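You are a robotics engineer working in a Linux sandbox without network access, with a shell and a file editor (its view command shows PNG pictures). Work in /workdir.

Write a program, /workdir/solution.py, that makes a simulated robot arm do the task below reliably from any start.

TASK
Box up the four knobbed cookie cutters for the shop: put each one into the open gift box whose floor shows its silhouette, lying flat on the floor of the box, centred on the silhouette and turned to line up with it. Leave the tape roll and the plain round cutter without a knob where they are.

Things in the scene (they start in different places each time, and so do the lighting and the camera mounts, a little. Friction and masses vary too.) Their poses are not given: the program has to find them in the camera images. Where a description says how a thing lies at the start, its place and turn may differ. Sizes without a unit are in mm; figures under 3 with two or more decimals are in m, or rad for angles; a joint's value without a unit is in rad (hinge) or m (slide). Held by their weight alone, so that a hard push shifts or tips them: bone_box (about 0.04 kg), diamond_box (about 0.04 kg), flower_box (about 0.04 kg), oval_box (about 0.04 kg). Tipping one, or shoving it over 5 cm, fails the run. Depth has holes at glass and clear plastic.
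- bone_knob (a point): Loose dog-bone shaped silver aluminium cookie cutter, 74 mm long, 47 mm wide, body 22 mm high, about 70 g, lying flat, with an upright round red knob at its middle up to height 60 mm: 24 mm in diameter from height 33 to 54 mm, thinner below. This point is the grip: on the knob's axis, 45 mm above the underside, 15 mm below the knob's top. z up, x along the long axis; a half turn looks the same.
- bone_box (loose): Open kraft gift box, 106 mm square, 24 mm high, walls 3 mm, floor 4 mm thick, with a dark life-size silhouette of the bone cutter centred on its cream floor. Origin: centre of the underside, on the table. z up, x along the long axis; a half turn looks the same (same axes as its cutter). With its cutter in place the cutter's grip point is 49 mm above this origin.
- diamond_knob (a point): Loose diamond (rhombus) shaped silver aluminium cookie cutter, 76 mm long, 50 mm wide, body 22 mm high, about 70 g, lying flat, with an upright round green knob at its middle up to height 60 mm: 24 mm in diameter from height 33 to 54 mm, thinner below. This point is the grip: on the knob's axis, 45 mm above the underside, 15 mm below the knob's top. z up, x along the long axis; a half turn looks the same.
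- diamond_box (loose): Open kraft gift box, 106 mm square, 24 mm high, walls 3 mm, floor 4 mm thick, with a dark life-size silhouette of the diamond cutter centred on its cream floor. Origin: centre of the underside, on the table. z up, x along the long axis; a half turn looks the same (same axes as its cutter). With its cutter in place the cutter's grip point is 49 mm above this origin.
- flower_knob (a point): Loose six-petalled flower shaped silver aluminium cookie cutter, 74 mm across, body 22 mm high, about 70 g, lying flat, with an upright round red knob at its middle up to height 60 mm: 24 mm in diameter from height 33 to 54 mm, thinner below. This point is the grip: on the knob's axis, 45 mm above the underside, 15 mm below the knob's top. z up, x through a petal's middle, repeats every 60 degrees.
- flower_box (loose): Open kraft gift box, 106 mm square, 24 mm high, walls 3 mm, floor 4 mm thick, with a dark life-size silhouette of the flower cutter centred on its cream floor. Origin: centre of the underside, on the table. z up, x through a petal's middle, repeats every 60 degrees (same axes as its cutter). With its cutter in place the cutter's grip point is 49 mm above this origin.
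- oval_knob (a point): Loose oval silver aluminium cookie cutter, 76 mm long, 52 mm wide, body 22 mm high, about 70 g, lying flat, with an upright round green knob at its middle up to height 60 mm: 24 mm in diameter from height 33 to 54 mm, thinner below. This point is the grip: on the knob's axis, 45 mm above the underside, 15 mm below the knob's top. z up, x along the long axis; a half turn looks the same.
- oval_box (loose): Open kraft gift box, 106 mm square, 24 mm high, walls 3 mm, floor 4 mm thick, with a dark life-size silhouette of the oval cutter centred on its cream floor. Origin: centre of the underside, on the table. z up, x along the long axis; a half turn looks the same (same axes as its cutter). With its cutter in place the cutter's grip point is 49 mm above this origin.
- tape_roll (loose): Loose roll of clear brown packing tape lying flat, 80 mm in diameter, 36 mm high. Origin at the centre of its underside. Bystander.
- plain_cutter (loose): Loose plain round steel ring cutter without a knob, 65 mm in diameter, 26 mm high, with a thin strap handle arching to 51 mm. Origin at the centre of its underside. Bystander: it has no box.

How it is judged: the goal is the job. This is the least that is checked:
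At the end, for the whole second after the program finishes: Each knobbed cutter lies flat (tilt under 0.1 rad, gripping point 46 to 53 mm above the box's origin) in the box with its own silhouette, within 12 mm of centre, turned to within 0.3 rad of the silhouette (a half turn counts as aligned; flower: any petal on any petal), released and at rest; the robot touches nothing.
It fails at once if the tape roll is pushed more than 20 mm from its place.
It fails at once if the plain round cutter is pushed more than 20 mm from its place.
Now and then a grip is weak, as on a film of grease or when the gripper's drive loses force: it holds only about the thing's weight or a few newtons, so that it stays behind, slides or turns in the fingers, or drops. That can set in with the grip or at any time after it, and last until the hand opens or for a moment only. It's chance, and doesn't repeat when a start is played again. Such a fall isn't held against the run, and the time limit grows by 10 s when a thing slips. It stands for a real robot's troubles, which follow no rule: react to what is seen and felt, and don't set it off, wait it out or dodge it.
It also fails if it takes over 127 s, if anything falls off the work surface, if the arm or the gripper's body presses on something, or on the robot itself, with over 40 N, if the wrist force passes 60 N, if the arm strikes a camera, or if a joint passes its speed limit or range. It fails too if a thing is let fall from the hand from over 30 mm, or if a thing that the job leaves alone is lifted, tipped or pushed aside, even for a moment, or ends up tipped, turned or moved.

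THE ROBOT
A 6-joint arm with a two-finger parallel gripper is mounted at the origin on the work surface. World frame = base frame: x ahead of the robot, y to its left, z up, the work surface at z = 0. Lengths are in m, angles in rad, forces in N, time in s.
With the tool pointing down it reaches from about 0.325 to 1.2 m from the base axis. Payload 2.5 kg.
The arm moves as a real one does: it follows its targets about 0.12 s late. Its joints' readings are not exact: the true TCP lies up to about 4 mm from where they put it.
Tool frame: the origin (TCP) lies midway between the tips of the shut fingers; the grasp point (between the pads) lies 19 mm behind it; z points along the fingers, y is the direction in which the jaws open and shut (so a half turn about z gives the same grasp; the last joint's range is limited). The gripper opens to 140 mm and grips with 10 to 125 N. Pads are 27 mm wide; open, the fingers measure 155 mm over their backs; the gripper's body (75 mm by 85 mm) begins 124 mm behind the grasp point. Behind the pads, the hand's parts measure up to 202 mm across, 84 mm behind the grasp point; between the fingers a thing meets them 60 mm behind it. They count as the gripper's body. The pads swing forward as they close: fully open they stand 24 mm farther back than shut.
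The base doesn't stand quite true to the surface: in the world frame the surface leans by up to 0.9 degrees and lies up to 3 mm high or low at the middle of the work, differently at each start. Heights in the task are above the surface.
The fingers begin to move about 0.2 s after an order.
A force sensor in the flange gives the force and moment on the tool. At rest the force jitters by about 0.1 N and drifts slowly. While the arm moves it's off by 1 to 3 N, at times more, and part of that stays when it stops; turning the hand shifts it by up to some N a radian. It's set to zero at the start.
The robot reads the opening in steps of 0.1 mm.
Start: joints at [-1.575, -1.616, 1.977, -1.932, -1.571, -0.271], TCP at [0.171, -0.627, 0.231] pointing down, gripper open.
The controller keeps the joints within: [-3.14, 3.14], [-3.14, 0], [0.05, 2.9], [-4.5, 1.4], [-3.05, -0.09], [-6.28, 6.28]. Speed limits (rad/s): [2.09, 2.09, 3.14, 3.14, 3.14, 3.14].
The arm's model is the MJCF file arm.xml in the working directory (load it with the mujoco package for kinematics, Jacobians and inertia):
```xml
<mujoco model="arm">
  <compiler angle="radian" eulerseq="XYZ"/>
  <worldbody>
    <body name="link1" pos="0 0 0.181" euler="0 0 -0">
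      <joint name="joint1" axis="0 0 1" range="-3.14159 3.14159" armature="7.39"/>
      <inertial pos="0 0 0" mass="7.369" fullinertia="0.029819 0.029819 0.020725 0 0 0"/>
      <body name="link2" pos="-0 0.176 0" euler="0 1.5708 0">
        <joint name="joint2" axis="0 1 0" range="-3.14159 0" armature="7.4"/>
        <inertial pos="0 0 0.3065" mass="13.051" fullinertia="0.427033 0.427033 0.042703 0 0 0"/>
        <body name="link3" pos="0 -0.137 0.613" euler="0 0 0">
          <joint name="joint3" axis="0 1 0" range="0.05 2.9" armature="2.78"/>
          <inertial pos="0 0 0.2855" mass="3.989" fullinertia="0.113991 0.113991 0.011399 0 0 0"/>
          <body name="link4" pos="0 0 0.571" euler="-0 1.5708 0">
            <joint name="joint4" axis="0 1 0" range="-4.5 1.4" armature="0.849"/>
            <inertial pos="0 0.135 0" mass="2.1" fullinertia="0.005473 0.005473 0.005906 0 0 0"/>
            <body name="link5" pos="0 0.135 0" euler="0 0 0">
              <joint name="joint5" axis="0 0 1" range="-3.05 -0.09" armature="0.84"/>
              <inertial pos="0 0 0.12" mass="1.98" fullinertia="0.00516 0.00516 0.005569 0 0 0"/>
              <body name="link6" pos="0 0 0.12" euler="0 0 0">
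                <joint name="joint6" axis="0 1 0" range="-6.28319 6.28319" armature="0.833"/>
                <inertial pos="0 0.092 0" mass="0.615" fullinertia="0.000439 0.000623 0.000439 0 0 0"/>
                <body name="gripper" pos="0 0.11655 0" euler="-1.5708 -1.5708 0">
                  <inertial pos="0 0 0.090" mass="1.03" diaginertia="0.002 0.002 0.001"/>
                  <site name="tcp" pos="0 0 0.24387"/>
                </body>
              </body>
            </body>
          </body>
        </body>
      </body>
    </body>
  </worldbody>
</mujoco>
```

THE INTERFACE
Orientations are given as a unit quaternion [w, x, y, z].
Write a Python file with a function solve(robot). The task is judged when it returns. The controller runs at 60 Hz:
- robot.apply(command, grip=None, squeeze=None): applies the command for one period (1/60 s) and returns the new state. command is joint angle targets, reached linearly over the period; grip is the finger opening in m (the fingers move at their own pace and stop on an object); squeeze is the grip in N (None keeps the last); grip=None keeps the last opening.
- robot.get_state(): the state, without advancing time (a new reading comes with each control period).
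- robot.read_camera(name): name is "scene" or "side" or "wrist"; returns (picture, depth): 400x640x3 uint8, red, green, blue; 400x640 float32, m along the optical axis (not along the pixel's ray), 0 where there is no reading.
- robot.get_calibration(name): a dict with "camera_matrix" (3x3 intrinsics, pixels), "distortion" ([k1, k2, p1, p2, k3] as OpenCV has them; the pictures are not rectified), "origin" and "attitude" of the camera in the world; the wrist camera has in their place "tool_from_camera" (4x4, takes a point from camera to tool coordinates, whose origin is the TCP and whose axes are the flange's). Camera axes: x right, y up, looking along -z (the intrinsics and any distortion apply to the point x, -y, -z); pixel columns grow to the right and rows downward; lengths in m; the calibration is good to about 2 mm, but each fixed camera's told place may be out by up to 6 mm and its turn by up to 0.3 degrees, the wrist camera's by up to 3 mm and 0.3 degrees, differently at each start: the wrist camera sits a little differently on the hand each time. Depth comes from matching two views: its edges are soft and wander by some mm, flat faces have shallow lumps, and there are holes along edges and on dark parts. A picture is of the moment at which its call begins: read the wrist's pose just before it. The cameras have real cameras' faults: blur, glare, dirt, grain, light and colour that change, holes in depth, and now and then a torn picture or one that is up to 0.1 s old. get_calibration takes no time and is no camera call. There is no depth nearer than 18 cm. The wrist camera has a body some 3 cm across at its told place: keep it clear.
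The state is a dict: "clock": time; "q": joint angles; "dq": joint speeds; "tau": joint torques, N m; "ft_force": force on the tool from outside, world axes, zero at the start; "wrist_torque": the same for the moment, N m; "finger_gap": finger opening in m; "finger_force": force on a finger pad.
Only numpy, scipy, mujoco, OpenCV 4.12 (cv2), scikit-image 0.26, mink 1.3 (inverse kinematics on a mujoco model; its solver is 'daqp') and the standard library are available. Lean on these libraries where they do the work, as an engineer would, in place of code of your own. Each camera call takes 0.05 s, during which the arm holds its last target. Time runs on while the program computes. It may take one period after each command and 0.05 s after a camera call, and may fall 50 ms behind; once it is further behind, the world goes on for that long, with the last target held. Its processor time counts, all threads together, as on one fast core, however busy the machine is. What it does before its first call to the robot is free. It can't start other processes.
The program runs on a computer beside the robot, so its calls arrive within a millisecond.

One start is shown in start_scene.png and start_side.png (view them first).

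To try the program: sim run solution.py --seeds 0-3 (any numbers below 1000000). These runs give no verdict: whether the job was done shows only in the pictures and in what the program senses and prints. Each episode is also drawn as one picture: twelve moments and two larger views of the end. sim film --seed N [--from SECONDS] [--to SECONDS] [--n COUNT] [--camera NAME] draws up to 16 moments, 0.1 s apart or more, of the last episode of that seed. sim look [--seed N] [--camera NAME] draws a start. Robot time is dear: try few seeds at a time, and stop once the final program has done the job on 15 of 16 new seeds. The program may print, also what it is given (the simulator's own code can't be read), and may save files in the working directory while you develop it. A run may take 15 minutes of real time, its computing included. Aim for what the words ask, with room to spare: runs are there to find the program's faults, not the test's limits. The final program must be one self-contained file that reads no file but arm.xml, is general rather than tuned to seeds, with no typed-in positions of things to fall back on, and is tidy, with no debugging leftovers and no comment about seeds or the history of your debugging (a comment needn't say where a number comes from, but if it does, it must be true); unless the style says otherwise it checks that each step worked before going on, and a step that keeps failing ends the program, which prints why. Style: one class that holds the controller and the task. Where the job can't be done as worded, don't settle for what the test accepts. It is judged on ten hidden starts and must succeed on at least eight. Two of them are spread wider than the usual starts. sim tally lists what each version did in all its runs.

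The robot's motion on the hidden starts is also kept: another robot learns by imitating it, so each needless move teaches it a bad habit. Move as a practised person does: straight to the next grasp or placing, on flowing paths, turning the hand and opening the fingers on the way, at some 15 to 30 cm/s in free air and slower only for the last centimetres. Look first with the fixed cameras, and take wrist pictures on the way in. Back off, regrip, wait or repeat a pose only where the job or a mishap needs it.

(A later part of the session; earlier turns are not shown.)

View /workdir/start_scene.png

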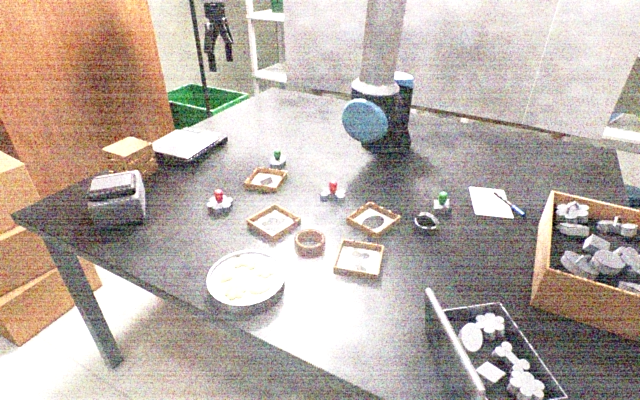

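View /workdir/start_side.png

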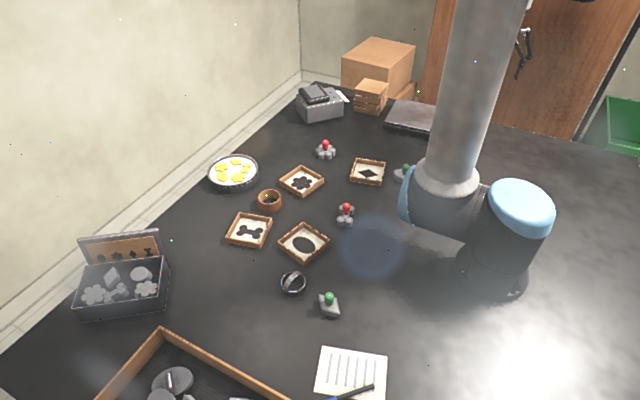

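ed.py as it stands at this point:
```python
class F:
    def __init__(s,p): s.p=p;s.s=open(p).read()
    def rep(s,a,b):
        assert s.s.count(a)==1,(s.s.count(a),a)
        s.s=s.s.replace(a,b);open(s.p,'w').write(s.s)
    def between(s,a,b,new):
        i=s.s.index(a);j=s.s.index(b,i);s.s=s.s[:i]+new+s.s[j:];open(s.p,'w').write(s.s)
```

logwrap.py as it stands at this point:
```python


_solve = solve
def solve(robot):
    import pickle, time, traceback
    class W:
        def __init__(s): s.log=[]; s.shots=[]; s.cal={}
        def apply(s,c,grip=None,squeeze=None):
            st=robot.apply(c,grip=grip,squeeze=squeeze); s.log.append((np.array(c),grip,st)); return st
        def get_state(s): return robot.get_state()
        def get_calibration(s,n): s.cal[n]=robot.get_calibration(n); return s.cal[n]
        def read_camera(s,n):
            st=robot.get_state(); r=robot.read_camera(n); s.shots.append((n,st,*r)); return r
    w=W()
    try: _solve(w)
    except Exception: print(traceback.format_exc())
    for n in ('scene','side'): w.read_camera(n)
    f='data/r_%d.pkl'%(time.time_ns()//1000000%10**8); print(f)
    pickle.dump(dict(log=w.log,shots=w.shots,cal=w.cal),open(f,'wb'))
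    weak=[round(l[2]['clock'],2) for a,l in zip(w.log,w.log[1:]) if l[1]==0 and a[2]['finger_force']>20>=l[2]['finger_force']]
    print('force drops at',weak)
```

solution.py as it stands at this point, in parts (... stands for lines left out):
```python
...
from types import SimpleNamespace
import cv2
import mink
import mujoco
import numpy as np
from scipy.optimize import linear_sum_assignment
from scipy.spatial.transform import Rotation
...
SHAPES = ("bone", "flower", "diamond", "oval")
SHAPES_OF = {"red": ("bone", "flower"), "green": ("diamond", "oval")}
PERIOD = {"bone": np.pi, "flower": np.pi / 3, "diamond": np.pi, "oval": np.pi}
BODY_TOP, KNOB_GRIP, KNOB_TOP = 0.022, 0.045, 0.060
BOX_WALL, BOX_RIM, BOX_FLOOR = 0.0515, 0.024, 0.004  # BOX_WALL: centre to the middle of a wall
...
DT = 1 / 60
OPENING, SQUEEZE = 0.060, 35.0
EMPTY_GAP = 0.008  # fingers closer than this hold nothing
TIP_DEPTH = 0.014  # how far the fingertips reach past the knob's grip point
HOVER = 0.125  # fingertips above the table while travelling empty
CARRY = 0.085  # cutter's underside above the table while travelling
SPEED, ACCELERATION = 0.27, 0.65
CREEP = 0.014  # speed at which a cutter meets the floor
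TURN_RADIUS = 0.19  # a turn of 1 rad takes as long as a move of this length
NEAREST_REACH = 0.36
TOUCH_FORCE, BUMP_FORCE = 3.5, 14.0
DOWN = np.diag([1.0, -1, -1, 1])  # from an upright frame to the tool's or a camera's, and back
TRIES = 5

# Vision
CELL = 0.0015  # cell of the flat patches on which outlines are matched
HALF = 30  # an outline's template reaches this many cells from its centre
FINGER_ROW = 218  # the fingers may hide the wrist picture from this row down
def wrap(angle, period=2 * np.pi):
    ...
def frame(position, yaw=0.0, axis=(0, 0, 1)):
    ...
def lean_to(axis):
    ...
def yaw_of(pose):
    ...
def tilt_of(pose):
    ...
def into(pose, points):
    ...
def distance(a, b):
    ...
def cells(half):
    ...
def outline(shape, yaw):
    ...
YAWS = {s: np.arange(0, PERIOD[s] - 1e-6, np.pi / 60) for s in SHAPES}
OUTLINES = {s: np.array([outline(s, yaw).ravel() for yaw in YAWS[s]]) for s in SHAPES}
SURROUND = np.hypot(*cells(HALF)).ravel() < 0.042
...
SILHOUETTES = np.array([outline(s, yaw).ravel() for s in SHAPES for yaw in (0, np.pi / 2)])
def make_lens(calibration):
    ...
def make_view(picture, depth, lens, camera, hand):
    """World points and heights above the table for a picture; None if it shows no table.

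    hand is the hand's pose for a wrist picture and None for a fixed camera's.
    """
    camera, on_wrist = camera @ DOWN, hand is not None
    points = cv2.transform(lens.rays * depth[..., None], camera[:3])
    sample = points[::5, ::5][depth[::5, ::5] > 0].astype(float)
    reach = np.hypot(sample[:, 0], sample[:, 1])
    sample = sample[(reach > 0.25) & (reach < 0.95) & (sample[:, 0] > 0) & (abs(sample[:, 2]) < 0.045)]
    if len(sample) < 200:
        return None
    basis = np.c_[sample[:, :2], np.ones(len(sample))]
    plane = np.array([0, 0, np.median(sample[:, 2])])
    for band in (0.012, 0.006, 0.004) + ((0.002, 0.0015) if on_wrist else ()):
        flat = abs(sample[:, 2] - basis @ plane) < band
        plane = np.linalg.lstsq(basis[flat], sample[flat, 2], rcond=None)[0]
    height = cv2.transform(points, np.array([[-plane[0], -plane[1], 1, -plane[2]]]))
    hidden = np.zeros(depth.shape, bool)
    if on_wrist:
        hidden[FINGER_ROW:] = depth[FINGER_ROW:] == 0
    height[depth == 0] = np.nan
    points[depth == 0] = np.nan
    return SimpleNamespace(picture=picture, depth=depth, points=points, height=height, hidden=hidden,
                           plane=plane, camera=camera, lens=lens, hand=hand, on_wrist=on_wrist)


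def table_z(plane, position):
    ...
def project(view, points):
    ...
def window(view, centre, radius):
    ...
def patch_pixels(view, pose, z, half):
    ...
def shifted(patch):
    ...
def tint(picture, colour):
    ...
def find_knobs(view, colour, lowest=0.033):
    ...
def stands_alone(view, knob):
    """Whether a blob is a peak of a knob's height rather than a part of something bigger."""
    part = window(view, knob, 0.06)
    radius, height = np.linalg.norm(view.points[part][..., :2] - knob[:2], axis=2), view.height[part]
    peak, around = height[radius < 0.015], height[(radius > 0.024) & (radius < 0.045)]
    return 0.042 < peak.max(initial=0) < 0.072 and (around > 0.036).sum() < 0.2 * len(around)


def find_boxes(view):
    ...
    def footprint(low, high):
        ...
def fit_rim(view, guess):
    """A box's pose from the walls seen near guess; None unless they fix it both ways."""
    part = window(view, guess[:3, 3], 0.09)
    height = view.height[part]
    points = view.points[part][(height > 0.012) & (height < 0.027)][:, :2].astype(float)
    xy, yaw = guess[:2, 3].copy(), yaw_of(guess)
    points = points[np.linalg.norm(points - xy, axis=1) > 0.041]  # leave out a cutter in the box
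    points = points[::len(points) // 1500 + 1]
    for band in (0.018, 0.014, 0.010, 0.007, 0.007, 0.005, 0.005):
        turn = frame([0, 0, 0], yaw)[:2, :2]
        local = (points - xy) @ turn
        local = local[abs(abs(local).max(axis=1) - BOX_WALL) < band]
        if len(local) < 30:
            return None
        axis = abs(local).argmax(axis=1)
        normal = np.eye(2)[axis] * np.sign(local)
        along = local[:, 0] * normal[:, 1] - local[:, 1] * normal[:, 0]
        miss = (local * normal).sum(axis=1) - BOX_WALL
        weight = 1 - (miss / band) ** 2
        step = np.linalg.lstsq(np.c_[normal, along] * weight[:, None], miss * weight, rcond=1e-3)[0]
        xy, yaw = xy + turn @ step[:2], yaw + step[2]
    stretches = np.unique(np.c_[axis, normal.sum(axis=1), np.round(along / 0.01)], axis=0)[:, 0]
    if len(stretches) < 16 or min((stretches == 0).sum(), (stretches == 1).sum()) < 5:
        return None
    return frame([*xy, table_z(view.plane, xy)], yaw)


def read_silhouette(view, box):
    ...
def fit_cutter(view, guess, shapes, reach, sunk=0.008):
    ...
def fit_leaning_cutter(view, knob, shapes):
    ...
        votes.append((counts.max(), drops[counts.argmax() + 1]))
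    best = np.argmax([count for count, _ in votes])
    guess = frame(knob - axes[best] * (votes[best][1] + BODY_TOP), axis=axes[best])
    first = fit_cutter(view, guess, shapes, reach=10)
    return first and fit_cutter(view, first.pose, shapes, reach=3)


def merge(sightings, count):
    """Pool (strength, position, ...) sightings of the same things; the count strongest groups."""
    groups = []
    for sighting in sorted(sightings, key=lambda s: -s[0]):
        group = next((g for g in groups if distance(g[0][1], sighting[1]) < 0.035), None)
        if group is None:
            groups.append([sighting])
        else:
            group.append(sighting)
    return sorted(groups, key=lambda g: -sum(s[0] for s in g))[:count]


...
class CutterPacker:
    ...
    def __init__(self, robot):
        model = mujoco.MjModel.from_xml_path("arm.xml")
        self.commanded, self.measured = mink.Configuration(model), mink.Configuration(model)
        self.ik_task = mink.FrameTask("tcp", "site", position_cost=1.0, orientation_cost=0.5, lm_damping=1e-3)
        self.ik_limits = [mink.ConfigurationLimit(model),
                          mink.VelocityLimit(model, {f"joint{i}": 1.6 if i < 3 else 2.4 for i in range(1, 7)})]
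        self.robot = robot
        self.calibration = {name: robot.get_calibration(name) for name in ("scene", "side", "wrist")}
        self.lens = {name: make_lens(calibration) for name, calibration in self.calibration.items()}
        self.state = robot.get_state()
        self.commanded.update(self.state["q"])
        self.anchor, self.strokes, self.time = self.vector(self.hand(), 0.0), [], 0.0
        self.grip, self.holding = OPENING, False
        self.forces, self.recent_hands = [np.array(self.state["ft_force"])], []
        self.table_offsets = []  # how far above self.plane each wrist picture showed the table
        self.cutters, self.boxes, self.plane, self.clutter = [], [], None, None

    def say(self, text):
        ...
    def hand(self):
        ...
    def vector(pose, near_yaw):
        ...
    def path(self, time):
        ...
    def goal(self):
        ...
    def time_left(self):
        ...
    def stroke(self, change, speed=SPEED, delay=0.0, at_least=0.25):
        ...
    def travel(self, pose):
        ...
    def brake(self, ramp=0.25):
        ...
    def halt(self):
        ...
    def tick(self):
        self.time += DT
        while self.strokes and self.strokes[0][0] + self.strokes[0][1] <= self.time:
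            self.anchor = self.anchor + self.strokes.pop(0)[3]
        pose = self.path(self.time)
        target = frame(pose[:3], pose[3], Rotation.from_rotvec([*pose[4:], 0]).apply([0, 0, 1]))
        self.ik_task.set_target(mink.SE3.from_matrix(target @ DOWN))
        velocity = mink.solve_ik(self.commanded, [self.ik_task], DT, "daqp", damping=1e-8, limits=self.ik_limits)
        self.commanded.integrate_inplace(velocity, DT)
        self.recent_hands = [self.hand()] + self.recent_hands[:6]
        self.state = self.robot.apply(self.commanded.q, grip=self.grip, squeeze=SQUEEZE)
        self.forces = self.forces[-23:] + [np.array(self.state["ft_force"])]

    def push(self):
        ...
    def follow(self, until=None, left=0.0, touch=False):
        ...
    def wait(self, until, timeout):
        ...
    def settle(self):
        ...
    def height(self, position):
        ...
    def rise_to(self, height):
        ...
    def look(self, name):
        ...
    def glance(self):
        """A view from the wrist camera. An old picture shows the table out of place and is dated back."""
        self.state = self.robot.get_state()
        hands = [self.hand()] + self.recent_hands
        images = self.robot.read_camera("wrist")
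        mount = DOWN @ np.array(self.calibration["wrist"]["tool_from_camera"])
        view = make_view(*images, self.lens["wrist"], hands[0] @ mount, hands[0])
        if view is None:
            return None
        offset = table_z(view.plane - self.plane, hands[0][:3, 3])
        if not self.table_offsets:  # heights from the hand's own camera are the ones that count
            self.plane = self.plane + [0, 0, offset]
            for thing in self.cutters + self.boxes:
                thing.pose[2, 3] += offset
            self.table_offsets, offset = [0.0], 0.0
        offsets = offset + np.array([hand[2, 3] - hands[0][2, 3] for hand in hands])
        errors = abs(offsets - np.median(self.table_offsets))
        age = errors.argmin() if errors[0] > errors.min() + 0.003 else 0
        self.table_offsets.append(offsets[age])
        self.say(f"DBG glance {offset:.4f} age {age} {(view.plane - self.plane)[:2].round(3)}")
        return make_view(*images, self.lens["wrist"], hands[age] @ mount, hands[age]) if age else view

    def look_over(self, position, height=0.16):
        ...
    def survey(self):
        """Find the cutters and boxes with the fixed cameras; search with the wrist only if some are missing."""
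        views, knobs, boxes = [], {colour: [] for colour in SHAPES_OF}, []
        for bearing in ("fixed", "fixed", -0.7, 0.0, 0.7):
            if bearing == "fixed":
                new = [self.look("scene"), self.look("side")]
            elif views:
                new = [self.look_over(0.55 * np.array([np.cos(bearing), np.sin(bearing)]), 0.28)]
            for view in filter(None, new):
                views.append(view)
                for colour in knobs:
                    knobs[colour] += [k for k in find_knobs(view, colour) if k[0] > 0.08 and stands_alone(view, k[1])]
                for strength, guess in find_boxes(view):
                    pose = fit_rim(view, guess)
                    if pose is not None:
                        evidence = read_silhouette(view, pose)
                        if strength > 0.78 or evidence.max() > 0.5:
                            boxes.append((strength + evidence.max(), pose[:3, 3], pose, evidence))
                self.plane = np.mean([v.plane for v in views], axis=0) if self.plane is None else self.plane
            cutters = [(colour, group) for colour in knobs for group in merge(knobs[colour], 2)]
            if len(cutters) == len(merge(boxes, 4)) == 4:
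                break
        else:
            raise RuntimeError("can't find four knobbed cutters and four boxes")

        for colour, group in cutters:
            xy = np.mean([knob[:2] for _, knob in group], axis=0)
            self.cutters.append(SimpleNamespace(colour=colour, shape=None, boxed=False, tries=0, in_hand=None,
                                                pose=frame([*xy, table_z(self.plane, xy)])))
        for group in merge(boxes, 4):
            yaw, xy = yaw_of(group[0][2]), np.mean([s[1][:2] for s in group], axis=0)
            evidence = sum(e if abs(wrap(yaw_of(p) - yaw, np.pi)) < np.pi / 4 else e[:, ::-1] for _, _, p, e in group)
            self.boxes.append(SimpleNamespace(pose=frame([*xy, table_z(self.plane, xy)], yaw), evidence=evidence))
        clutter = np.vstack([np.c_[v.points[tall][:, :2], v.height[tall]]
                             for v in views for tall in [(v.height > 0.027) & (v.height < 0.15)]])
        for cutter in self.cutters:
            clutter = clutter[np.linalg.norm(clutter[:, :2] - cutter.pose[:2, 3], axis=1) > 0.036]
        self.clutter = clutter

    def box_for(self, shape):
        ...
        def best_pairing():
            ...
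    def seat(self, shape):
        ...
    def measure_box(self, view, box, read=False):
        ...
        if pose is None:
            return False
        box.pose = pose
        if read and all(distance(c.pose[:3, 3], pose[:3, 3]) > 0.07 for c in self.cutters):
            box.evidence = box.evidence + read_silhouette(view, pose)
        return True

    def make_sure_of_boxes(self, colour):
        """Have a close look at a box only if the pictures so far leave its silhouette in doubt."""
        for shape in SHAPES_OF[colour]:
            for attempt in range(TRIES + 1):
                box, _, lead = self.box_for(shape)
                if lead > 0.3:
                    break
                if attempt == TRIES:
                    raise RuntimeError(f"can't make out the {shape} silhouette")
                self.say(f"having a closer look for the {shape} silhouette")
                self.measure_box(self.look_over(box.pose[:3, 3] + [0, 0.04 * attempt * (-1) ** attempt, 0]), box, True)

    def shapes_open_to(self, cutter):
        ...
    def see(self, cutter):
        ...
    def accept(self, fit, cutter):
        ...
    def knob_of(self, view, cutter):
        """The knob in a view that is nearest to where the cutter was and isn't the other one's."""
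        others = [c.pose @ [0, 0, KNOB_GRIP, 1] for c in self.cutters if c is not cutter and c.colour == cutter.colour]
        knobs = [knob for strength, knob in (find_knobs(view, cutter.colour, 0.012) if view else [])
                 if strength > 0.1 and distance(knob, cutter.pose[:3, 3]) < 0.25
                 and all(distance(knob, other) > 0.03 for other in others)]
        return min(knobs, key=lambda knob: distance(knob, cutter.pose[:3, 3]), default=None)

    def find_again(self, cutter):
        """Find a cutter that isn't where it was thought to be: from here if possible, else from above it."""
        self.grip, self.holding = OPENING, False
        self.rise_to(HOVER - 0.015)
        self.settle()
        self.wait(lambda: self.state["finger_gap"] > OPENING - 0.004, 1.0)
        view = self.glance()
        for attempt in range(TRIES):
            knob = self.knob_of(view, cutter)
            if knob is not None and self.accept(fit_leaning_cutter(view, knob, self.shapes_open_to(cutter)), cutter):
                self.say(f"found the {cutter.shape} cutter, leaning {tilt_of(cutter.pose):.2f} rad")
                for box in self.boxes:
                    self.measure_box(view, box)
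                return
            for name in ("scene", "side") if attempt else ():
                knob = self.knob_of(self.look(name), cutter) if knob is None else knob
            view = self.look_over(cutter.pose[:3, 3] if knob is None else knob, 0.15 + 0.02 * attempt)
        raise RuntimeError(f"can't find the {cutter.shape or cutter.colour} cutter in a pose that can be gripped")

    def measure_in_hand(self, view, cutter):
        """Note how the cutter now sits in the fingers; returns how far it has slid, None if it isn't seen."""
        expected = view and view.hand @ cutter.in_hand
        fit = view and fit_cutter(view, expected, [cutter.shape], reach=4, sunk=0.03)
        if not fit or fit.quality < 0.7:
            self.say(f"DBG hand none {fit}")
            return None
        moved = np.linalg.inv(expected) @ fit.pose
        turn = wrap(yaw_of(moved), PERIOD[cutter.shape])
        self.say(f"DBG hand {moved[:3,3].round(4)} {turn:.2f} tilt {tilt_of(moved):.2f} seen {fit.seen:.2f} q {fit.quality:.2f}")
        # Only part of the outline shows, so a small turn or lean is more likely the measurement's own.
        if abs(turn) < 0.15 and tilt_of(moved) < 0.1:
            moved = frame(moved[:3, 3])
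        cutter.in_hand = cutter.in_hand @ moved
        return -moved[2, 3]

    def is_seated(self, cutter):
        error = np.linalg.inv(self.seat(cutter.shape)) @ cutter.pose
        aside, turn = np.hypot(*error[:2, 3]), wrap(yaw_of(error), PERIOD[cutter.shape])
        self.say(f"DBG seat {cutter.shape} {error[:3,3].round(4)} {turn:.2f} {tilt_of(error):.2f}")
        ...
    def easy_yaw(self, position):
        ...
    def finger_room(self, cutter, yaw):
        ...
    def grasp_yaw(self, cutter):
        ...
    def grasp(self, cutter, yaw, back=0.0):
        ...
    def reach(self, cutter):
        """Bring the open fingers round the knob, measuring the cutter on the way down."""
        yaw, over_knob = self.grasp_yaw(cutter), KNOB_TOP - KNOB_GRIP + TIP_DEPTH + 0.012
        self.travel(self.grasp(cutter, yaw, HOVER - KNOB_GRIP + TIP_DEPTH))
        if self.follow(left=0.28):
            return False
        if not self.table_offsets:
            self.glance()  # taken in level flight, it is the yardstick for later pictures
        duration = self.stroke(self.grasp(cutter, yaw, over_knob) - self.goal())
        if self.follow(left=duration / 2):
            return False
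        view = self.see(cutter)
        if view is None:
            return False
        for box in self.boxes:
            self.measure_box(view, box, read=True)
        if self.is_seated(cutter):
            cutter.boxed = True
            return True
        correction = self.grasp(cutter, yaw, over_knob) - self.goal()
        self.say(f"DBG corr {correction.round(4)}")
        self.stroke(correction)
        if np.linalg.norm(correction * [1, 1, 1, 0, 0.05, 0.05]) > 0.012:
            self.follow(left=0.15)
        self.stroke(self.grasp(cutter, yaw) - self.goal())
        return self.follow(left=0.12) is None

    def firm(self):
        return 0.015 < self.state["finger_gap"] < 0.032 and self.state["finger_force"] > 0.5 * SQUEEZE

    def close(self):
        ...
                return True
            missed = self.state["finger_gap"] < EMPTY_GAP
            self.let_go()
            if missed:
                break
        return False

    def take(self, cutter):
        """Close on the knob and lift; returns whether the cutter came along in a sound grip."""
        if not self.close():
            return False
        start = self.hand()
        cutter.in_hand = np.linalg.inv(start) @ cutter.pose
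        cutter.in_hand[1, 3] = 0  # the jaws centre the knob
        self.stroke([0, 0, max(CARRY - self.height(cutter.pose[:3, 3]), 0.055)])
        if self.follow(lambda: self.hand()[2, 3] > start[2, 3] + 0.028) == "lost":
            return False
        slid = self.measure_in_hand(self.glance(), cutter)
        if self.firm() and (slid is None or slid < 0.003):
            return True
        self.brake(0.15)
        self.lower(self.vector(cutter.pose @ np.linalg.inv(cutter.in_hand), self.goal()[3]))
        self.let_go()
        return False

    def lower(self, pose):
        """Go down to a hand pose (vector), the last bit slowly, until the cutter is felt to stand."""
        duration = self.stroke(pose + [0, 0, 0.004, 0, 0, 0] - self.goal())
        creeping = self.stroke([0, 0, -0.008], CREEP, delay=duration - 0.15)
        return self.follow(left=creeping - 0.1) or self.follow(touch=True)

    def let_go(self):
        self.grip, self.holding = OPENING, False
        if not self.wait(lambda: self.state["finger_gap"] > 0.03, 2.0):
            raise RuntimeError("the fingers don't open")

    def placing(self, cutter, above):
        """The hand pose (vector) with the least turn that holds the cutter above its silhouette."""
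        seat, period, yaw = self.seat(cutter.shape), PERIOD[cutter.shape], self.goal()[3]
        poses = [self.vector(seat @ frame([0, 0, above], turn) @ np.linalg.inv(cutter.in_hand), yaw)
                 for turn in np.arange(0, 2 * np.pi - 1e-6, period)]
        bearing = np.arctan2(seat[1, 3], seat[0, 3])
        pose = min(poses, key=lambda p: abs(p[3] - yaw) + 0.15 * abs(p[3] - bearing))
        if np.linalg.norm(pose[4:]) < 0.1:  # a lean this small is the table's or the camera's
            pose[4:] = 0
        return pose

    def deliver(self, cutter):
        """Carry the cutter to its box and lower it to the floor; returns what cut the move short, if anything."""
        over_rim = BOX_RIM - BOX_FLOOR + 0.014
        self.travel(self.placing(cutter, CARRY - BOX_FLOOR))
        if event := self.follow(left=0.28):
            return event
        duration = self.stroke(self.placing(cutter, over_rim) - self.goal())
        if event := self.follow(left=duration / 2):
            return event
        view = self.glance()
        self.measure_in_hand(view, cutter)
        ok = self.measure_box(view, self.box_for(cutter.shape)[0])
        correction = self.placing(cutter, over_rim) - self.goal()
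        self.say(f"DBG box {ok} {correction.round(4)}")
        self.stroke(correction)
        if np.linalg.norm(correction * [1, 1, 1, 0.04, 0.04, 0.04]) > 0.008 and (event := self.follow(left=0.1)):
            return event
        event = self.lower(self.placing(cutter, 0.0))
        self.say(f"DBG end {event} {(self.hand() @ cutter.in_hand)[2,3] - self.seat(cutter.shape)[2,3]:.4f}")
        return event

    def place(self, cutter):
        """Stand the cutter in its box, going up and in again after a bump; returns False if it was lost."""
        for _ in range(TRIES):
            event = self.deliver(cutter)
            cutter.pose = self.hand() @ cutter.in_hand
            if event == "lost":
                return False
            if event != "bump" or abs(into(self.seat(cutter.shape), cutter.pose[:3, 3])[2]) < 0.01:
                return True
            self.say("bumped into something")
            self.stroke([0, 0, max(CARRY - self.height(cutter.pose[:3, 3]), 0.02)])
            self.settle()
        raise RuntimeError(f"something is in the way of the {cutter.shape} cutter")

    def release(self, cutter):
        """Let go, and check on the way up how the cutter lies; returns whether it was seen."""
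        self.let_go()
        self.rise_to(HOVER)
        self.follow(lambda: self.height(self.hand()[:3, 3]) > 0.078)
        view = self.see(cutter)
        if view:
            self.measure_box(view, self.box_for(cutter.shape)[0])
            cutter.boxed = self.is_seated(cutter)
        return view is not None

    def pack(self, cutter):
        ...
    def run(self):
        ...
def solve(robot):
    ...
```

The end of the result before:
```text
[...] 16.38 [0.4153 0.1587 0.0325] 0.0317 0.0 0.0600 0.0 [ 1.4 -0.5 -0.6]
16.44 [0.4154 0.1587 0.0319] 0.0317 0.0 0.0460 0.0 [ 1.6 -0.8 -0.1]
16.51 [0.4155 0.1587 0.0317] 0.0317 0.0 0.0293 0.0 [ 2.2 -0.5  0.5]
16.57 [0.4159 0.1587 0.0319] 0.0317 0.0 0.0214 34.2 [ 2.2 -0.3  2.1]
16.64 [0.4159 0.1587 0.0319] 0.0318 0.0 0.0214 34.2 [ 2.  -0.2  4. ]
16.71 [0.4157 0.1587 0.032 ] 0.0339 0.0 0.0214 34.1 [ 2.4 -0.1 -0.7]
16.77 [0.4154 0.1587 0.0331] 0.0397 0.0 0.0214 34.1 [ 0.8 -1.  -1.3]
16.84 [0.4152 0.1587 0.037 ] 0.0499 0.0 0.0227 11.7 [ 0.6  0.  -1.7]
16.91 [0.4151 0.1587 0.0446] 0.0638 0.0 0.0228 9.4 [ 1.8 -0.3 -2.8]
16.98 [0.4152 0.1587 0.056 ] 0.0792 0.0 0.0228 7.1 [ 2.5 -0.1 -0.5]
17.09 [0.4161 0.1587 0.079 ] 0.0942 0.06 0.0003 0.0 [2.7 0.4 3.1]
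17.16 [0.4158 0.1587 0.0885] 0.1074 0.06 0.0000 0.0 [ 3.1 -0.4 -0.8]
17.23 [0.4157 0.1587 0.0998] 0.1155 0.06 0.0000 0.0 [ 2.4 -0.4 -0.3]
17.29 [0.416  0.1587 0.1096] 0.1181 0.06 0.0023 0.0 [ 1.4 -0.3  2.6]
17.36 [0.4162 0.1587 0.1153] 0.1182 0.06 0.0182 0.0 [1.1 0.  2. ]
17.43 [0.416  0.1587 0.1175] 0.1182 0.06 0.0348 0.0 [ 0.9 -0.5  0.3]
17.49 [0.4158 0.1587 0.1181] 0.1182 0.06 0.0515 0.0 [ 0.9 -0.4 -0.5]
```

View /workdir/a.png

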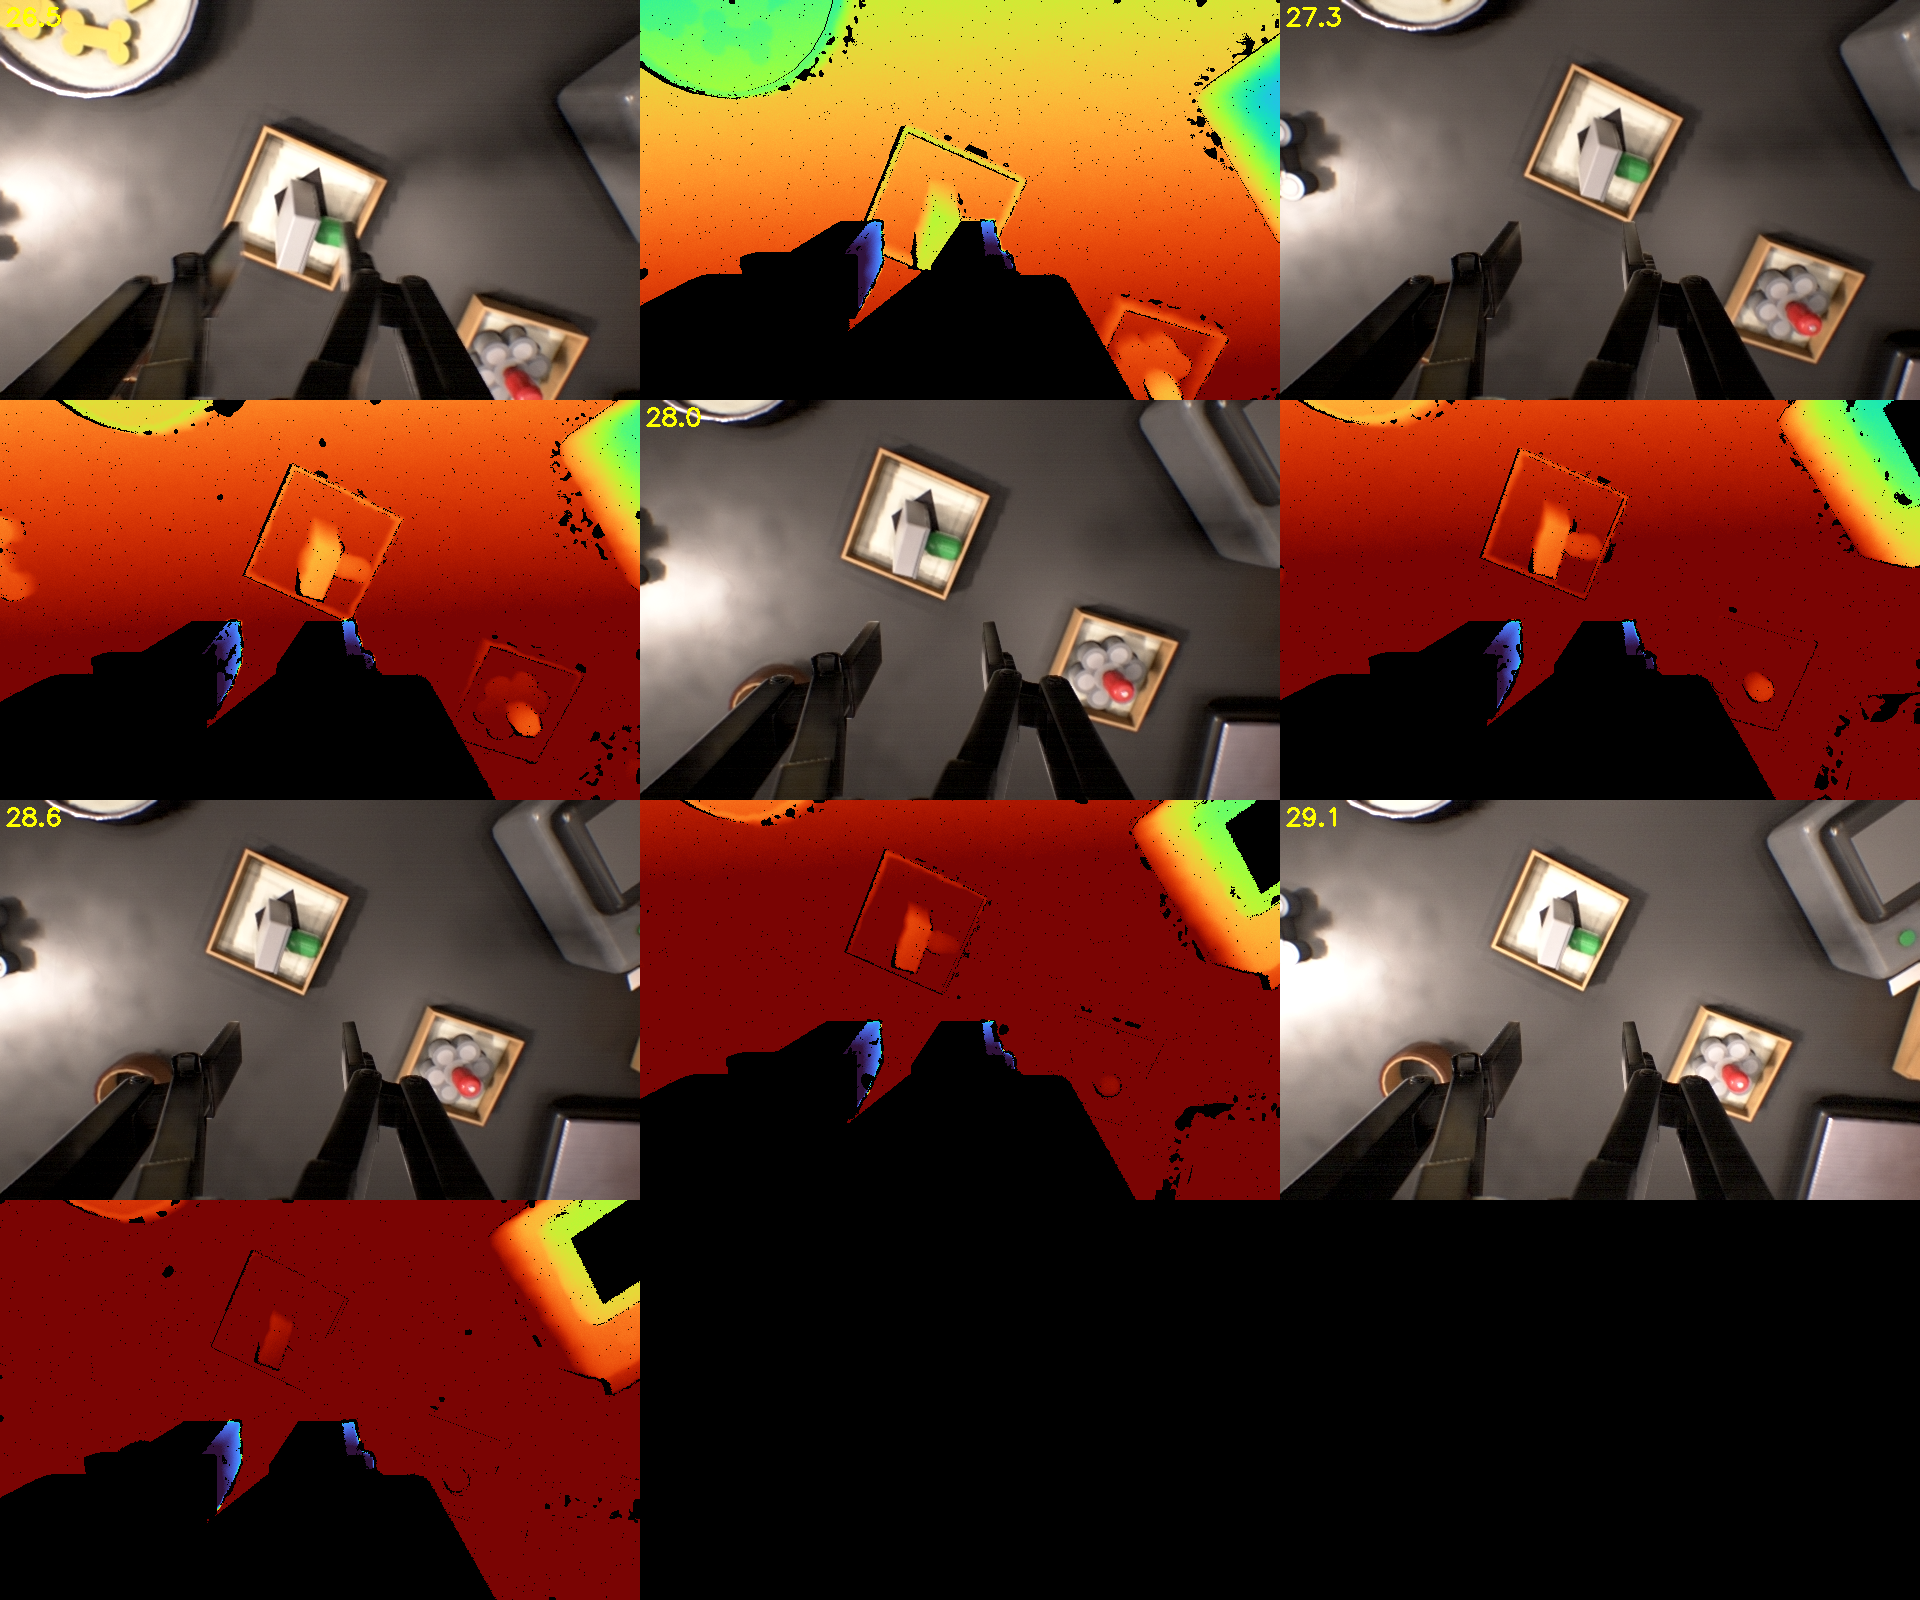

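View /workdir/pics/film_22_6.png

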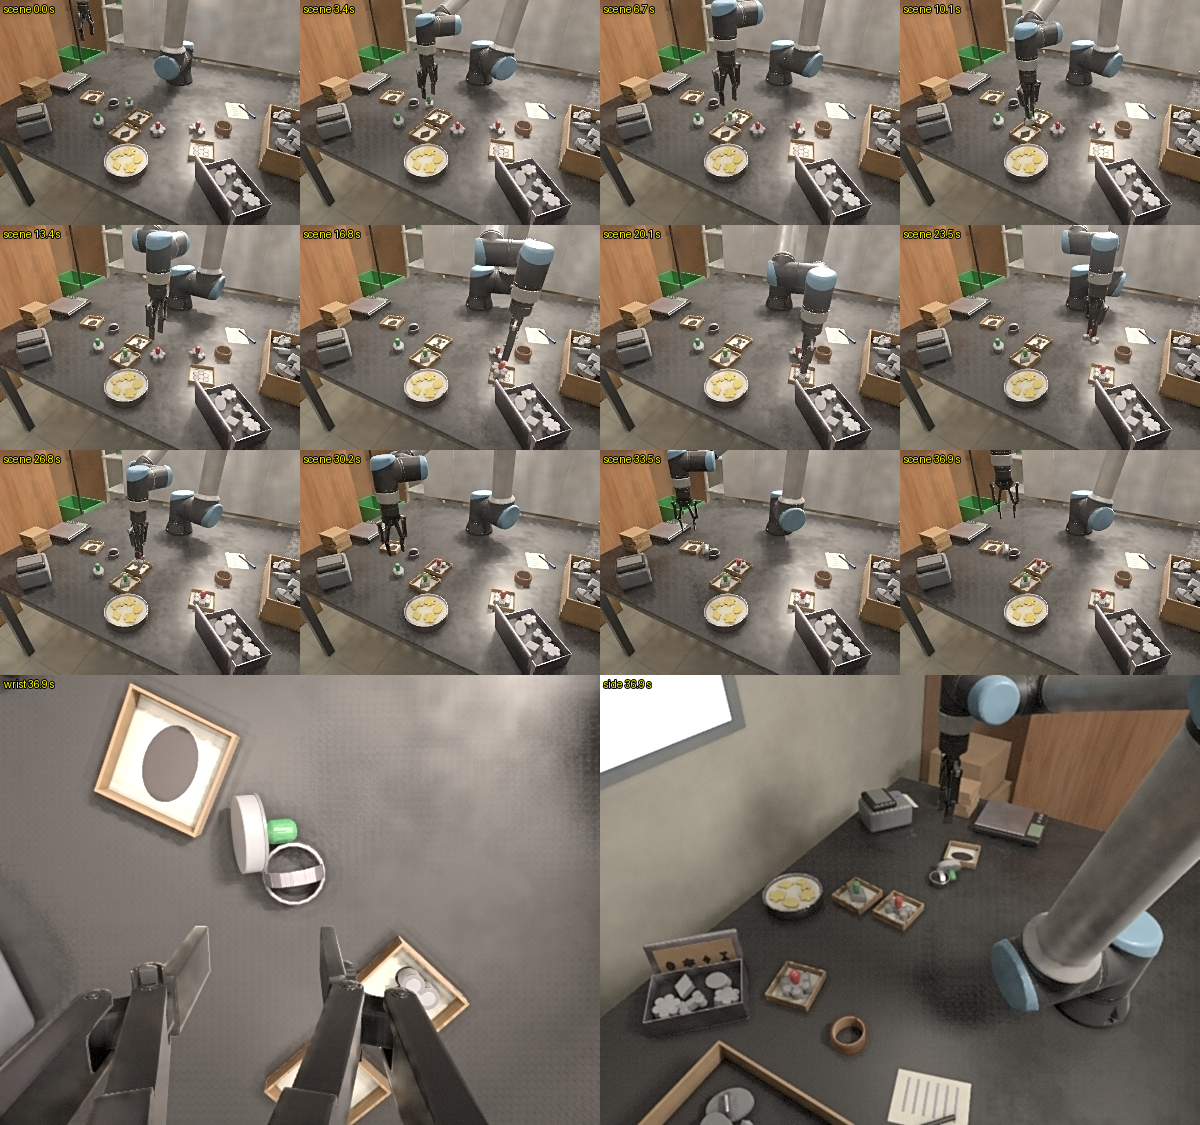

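```bash
cd /workdir; rm data/r_18596545.pkl; python - <<'E'
from ed import F
v=F('vision.py');c=F('control.py')
F('logwrap.py').rep("s.shots.append((n,st,*r))","s.shots.append((n,st,r[0],r[1].astype('f2')))")
F('logwrap.py').rep("shots=w.shots,","shots=w.shots[:2]+w.shots[2:][-44:],")
F('sh.py').rep("(dp-.19)","(dp.astype('f4')-.19)")
c.rep("def merge(",'''def find_toppled(view, knob):
    """The middle and the direction of the knob of a cutter that lies on its side; None if it doesn't."""
    ray = knob - view.camera[:3, 3]
    centre = knob + 0.010 * ray / np.linalg.norm(ray)
    part = window(view, centre, 0.08)
    near = view.points[part][view.height[part] > 0.027][::3] - centre
    near = near[(np.linalg.norm(near, axis=1) > 0.02) & (np.linalg.norm(near, axis=1) < 0.06)]
    tilt, bearing = np.mgrid[0.5:2.3:0.1, 0:2 * np.pi:0.1].reshape(2, -1)
    axes = np.c_[np.sin(tilt) * np.cos(bearing), np.sin(tilt) * np.sin(bearing), np.cos(tilt)]
    # The body is a slab across the knob's axis.
    votes = (abs(near @ axes.T + KNOB_GRIP - BODY_TOP / 2) < BODY_TOP / 2).sum(axis=0)
    if votes.max() < 60:
        return None
    axis = axes[votes > 0.95 * votes.max()].mean(axis=0)
    return centre, axis / np.linalg.norm(axis)


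def merge(''')
c.rep('''        self.commanded.integrate_inplace(velocity, DT)
''','''        self.commanded.integrate_inplace(velocity, DT)
        if np.linalg.norm(self.ik_task.compute_error(self.commanded)[:3]) > 0.04:
            raise RuntimeError("the arm can't reach the pose that is needed")
''')
c.between("        if not self.table_offsets:  # heights","        self.say(f\"DBG glance",'''        if not self.table_seen:  # heights from the hand's own camera are the ones that count
            self.plane = self.plane + [0, 0, offset]
            for thing in self.cutters + self.boxes:
                thing.pose[2, 3] += offset
            self.table_seen, offset = [(here, 0.0)], 0.0
        there, expected = min(self.table_seen, key=lambda seen: distance(seen[0], here))
        offsets = offset + np.array([hand[2, 3] - here[2] for hand in hands])
        errors = abs(offsets - expected)
        age = errors.argmin() if errors[0] > 0.0025 + 0.008 * distance(there, here) else 0
        self.table_seen.append((here, offsets[age]))
''')
c.rep("        offset = table_z(view.plane - self.plane, hands[0][:3, 3])\n","        here = hands[0][:3, 3]\n        offset = table_z(view.plane - self.plane, here)\n")
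c.rep("self.table_offsets = []  # how far above self.plane each wrist picture showed the table","self.table_seen = []  # (place, how far above self.plane the wrist camera saw the table there)")
c.rep("if not self.table_offsets:\n","if not self.table_seen:\n")
c.between("        for bearing in (\"fixed\"","            for view in filter(None, new):",'''        for bearing in (None, None, -0.7, 0.0, 0.7):
            if bearing is None or not views:
                new = [self.look("scene"), self.look("side")]
            else:
                new = [self.look_over(0.55 * np.array([np.cos(bearing), np.sin(bearing)]), 0.28)]
''')
c.rep("                self.plane = np.mean([v.plane for v in views], axis=0) if self.plane is None else self.plane\n",
"                if not view.on_wrist:\n                    self.plane = np.mean([v.plane for v in views], axis=0)\n")
c.rep("    def make_sure_of_boxes",'''    def find_box_again(self, box):
        """Find a box that has been knocked out of its place."""
        view = self.look_over(box.pose[:3, 3] + 0.04 * self.hand()[:3, 0])
        for _, guess in find_boxes(view) if view else []:
            if distance(guess[:3, 3], box.pose[:3, 3]) < 0.07:
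                box.pose = frame(guess[:3, 3], yaw_of(box.pose) + wrap(yaw_of(guess) - yaw_of(box.pose), np.pi / 2))
                break
        self.measure_box(view, box)

    def make_sure_of_boxes''')
c.between("    def find_again(","    def measure_in_hand",'''    def find_again(self, cutter):
        """Find a cutter that isn't where it was thought to be, and stand it up if it has fallen over."""
        self.grip, self.holding = OPENING, False
        self.rise_to(HOVER - 0.015)
        self.settle()
        self.wait(lambda: self.state["finger_gap"] > OPENING - 0.004, 1.0)
        view = self.glance()
        for attempt in range(TRIES + 1):
            knob, toppled = self.knob_of(view, cutter), None
            if knob is None:
                for name in ("scene", "side") if attempt else ():
                    knob = self.knob_of(self.look(name), cutter) if knob is None else knob
            elif self.accept(fit_leaning_cutter(view, knob, self.shapes_open_to(cutter)), cutter):
                if tilt_of(cutter.pose) < STEEPEST_GRASP:
                    self.check_neighbours(view, cutter)
                    return
                toppled = (cutter.pose @ [0, 0, KNOB_GRIP, 1])[:3], cutter.pose[:3, 2]
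            elif attempt:
                toppled = find_toppled(view, knob)
            if toppled:
                self.stand_up(cutter, *toppled)
            view = self.look_over(cutter.pose[:3, 3] if toppled or knob is None else knob, 0.14 + 0.01 * attempt)
        raise RuntimeError(f"can't find the {cutter.shape or cutter.colour} cutter in a pose that can be gripped")

    def check_neighbours(self, view, fallen):
        """A falling cutter may have knocked boxes, or cutters that were already packed."""
        for box in self.boxes:
            self.measure_box(view, box)
        for other in self.cutters:
            if other is not fallen and other.boxed and distance(other.pose[:3, 3], fallen.pose[:3, 3]) < 0.1:
                fit = fit_cutter(view, other.pose, [other.shape], reach=8)
                other.boxed = self.accept(fit, other) and self.is_seated(other)

''')
c.between("    def take(","    def let_go",'''    def take(self, cutter):
        """Close on the knob and lift; a grip that gives way is put back and made anew. Returns whether it holds."""
        at_knob = self.goal()
        for _ in range(3):
            if not self.close():
                return False
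            cutter.in_hand = np.linalg.inv(self.hand()) @ cutter.pose
            cutter.in_hand[1, 3] = 0  # the jaws centre the knob
            self.stroke([0, 0, max(CARRY - self.height(cutter.pose[:3, 3]), 0.055)])
            if self.follow(lambda: self.hand()[2, 3] > at_knob[2] + 0.028 or not self.firm()) == "lost":
                return False
            slid = self.measure_in_hand(self.glance(), cutter) if self.firm() else 0.0
            if self.firm() and slid < 0.003:
                return True
            self.say("the grip is giving way")
            self.brake(0.15)
            if self.lower(at_knob + [0, 0, slid, 0, 0, 0], beyond=0.001) == "lost":
                return False
            self.let_go()
            self.stroke(at_knob - self.goal())
            self.follow(left=0.12)
        return False

    def lower(self, pose, beyond=0.006):
        """Go down to a hand pose (vector), the last bit slowly and a little beyond, until the cutter stands."""
        duration = self.stroke(pose + [0, 0, 0.004, 0, 0, 0] - self.goal())
        creeping = self.stroke([0, 0, -0.004 - beyond], CREEP, delay=duration - 0.15)
        return self.follow(left=creeping - 0.1) or self.follow(touch=True)

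''')
c.rep("returns how far it has slid, None if it isn't seen.","returns how far it is seen to have slid.")
c.rep('''{fit}")
            return None''','''{fit}")
            return 0.0''')
c.rep("    def placing(",'''    def free_spot(self, cutter, near):
        """A clear place on the table close to near."""
        spots = near[:2] + np.mgrid[-12:13, -12:13].reshape(2, -1).T * 0.02
        spots = spots[abs(np.linalg.norm(spots, axis=1) - 0.57) < 0.18]
        things = [(box.pose[:2, 3], 0.075) for box in self.boxes] + [(point[:2], 0.0) for point in self.clutter[::20]]
        things += [(other.pose[:2, 3], 0.04) for other in self.cutters if other is not cutter]
        room = np.min([np.linalg.norm(spots - xy, axis=1) - radius for xy, radius in things], axis=0)
        return spots[np.argmax(np.minimum(room, 0.07) - 0.05 * np.linalg.norm(spots - near[:2], axis=1))]

    def stand_up(self, cutter, knob, axis):
        """Grip a toppled cutter's knob from the side, swing it upright and leave it on a clear spot."""
        self.say(f"standing the {cutter.shape or cutter.colour} cutter up")
        self.say(f"DBG topple {knob.round(3)} {axis.round(2)}")
        tilt, bearing = np.arccos(axis[2]), np.arctan2(axis[1], axis[0])
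        yaw = self.goal()[3] + wrap(bearing - self.goal()[3], np.pi)

        def leaning(knob, lean, turn, back=0.0):
            along = np.array([np.sin(lean) * np.cos(bearing + turn), np.sin(lean) * np.sin(bearing + turn), np.cos(lean)])
            return np.array([*(knob + (back - 0.006) * along), yaw + turn, *lean_to(along)[:2]])

        def within_reach(knob, lean, turn):
            return np.linalg.norm(leaning(knob, lean, turn, 0.36)[:2]) > NEAREST_REACH

        knob = knob + [0, 0, max(0.02 - self.height(knob), 0)]
        lean = next((lean for lean in (0.6, 0.4, 0.2) if within_reach(knob, lean, 0)), 0.0)
        cutter.pose, self.grip = frame(knob), 0.04
        self.travel(leaning(knob, lean, 0, 0.08))
        if not self.follow(left=0.2):
            self.stroke(leaning(knob, lean, 0) - self.goal(), 0.06)
            self.follow()
        if not self.close():
            return
        spot = self.free_spot(cutter, knob)
        spot, lean = np.array([*spot, table_z(self.plane, spot)]), max(lean - tilt, -0.8)
        turn = next(turn for turn in sorted(np.arange(-6, 7) * np.pi / 6, key=abs) if within_reach(spot, lean, turn))
        self.stroke([0, 0, 0.11 - self.height(knob)])
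        event = self.follow(left=0.2)
        if not event:
            self.travel(leaning(spot + [0, 0, 0.12], lean, turn))
            event = self.follow(left=0.15)
        if event != "lost":
            self.lower(leaning(spot + [0, 0, 0.064], lean, turn), beyond=0.03)
        cutter.pose = frame(self.hand()[:3, 3])
        self.let_go()

    def placing(''')
c.rep('''        ok = self.measure_box(view, self.box_for(cutter.shape)[0])
''','''        box = self.box_for(cutter.shape)[0]
        if not self.measure_box(view, box) and not self.measure_box(self.glance(), box):
            return self.follow() or "unseen"
''')
c.rep("DBG box {ok}","DBG box")
c.between("    def place(","    def release",'''    def place(self, cutter):
        """Stand the cutter in its box, going up and in again after a mishap; returns False if it was lost."""
        for _ in range(TRIES):
            event = self.deliver(cutter)
            cutter.pose = self.hand() @ cutter.in_hand
            if event == "lost":
                return False
            if abs(into(self.seat(cutter.shape), cutter.pose[:3, 3])[2]) < 0.01:
                return True
            self.say(f"the {cutter.shape} box isn't where it was expected, or something is in the way")
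            self.find_box_again(self.box_for(cutter.shape)[0])
        raise RuntimeError(f"can't get the {cutter.shape} cutter down into its box")

''')
v.rep("TOUCH_FORCE,","STEEPEST_GRASP = 0.5  # a cutter that leans further is stood up first\nTOUCH_FORCE,")
E
cat > build.sh <<'E'
cat vision.py control.py > full.py; grep -v DBG full.py > solution.py; cat full.py logwrap.py > dev.py; cat full.py dropper.py logwrap.py > dev_drop.py
E
sh build.sh
cat > t5.py <<'E'
from full import *
import pickle,sys
m=mujoco.MjModel.from_xml_path('arm.xml');c=mink.Configuration(m)
def hand(q): c.update(q);return c.get_transform_frame_to_world("tcp","site").as_matrix()@DOWN
d=pickle.load(open(sys.argv[1],'rb'));L=make_lens(d['cal']['wrist'])
for n,s,im,dp in d['shots']:
    if n=='wrist' and s['clock']>float(sys.argv[2]):
        H=hand(s['q']);v=make_view(im,dp.astype('f4'),L,H@DOWN@d['cal']['wrist']['tool_from_camera'],H)
        for st,k in find_knobs(v,'green',.012): print(s['clock'],st,k,find_toppled(v,k),H[:3,1])
E
python t5.py data/r_18588271.pkl 26
```

```text
27.3083 0.37496266 [ 0.65672088 -0.22207563  0.02341817] (array([ 0.65525655, -0.22304263,  0.01357334]), array([-0.18753988, -0.96398226, -0.18859216])) [-1.58344390e-01  9.87383914e-01 -2.45555250e-04]
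28.025 0.3672931 [ 0.65667224 -0.22202408  0.0235282 ] (array([ 0.65557096, -0.22163427,  0.01359667]), array([-0.21308769, -0.91606414, -0.33973539])) [-1.17723296e-01  9.93046415e-01 -2.06610527e-04]
28.5583 0.3644269 [ 0.65669763 -0.22178999  0.02390813] (array([ 0.65564553, -0.22143063,  0.01397013]), array([-0.20881071, -0.87969421, -0.42724253])) [-1.45910676e-01  9.89297706e-01 -3.51934758e-04]
29.0917 0.3531493 [ 0.65636325 -0.2217285   0.02357461] (array([ 0.65534462, -0.22142306,  0.01363131]), array([-0.20948572, -0.8927908 , -0.39879859])) [-1.77160406e-01  9.84181923e-01 -3.64484089e-04]
29.0917 0.14375035355195762 [ 0.71700692 -0.50526118  0.08023721] (array([ 0.71743855, -0.51139009,  0.07234733]), array([ 0.65203103, -0.73386376, -0.19052433])) [-1.77160406e-01  9.84181923e-01 -3.64484089e-04]
29.625 0.35738418 [ 0.65634203 -0.22149155  0.02384971] (array([ 0.65536818, -0.22122822,  0.01390073]), array([-0.17132032, -0.89648221, -0.40861839])) [-2.09692295e-01  9.77767359e-01 -3.66384528e-04]
29.625 0.14292184062242602 [ 0.71701753 -0.50452441  0.08060688] (array([ 0.71743301, -0.51045408,  0.07256533]), array([ 0.56271054, -0.79466684, -0.22773112])) [-2.09692295e-01  9.77767359e-01 -3.66384528e-04]
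```

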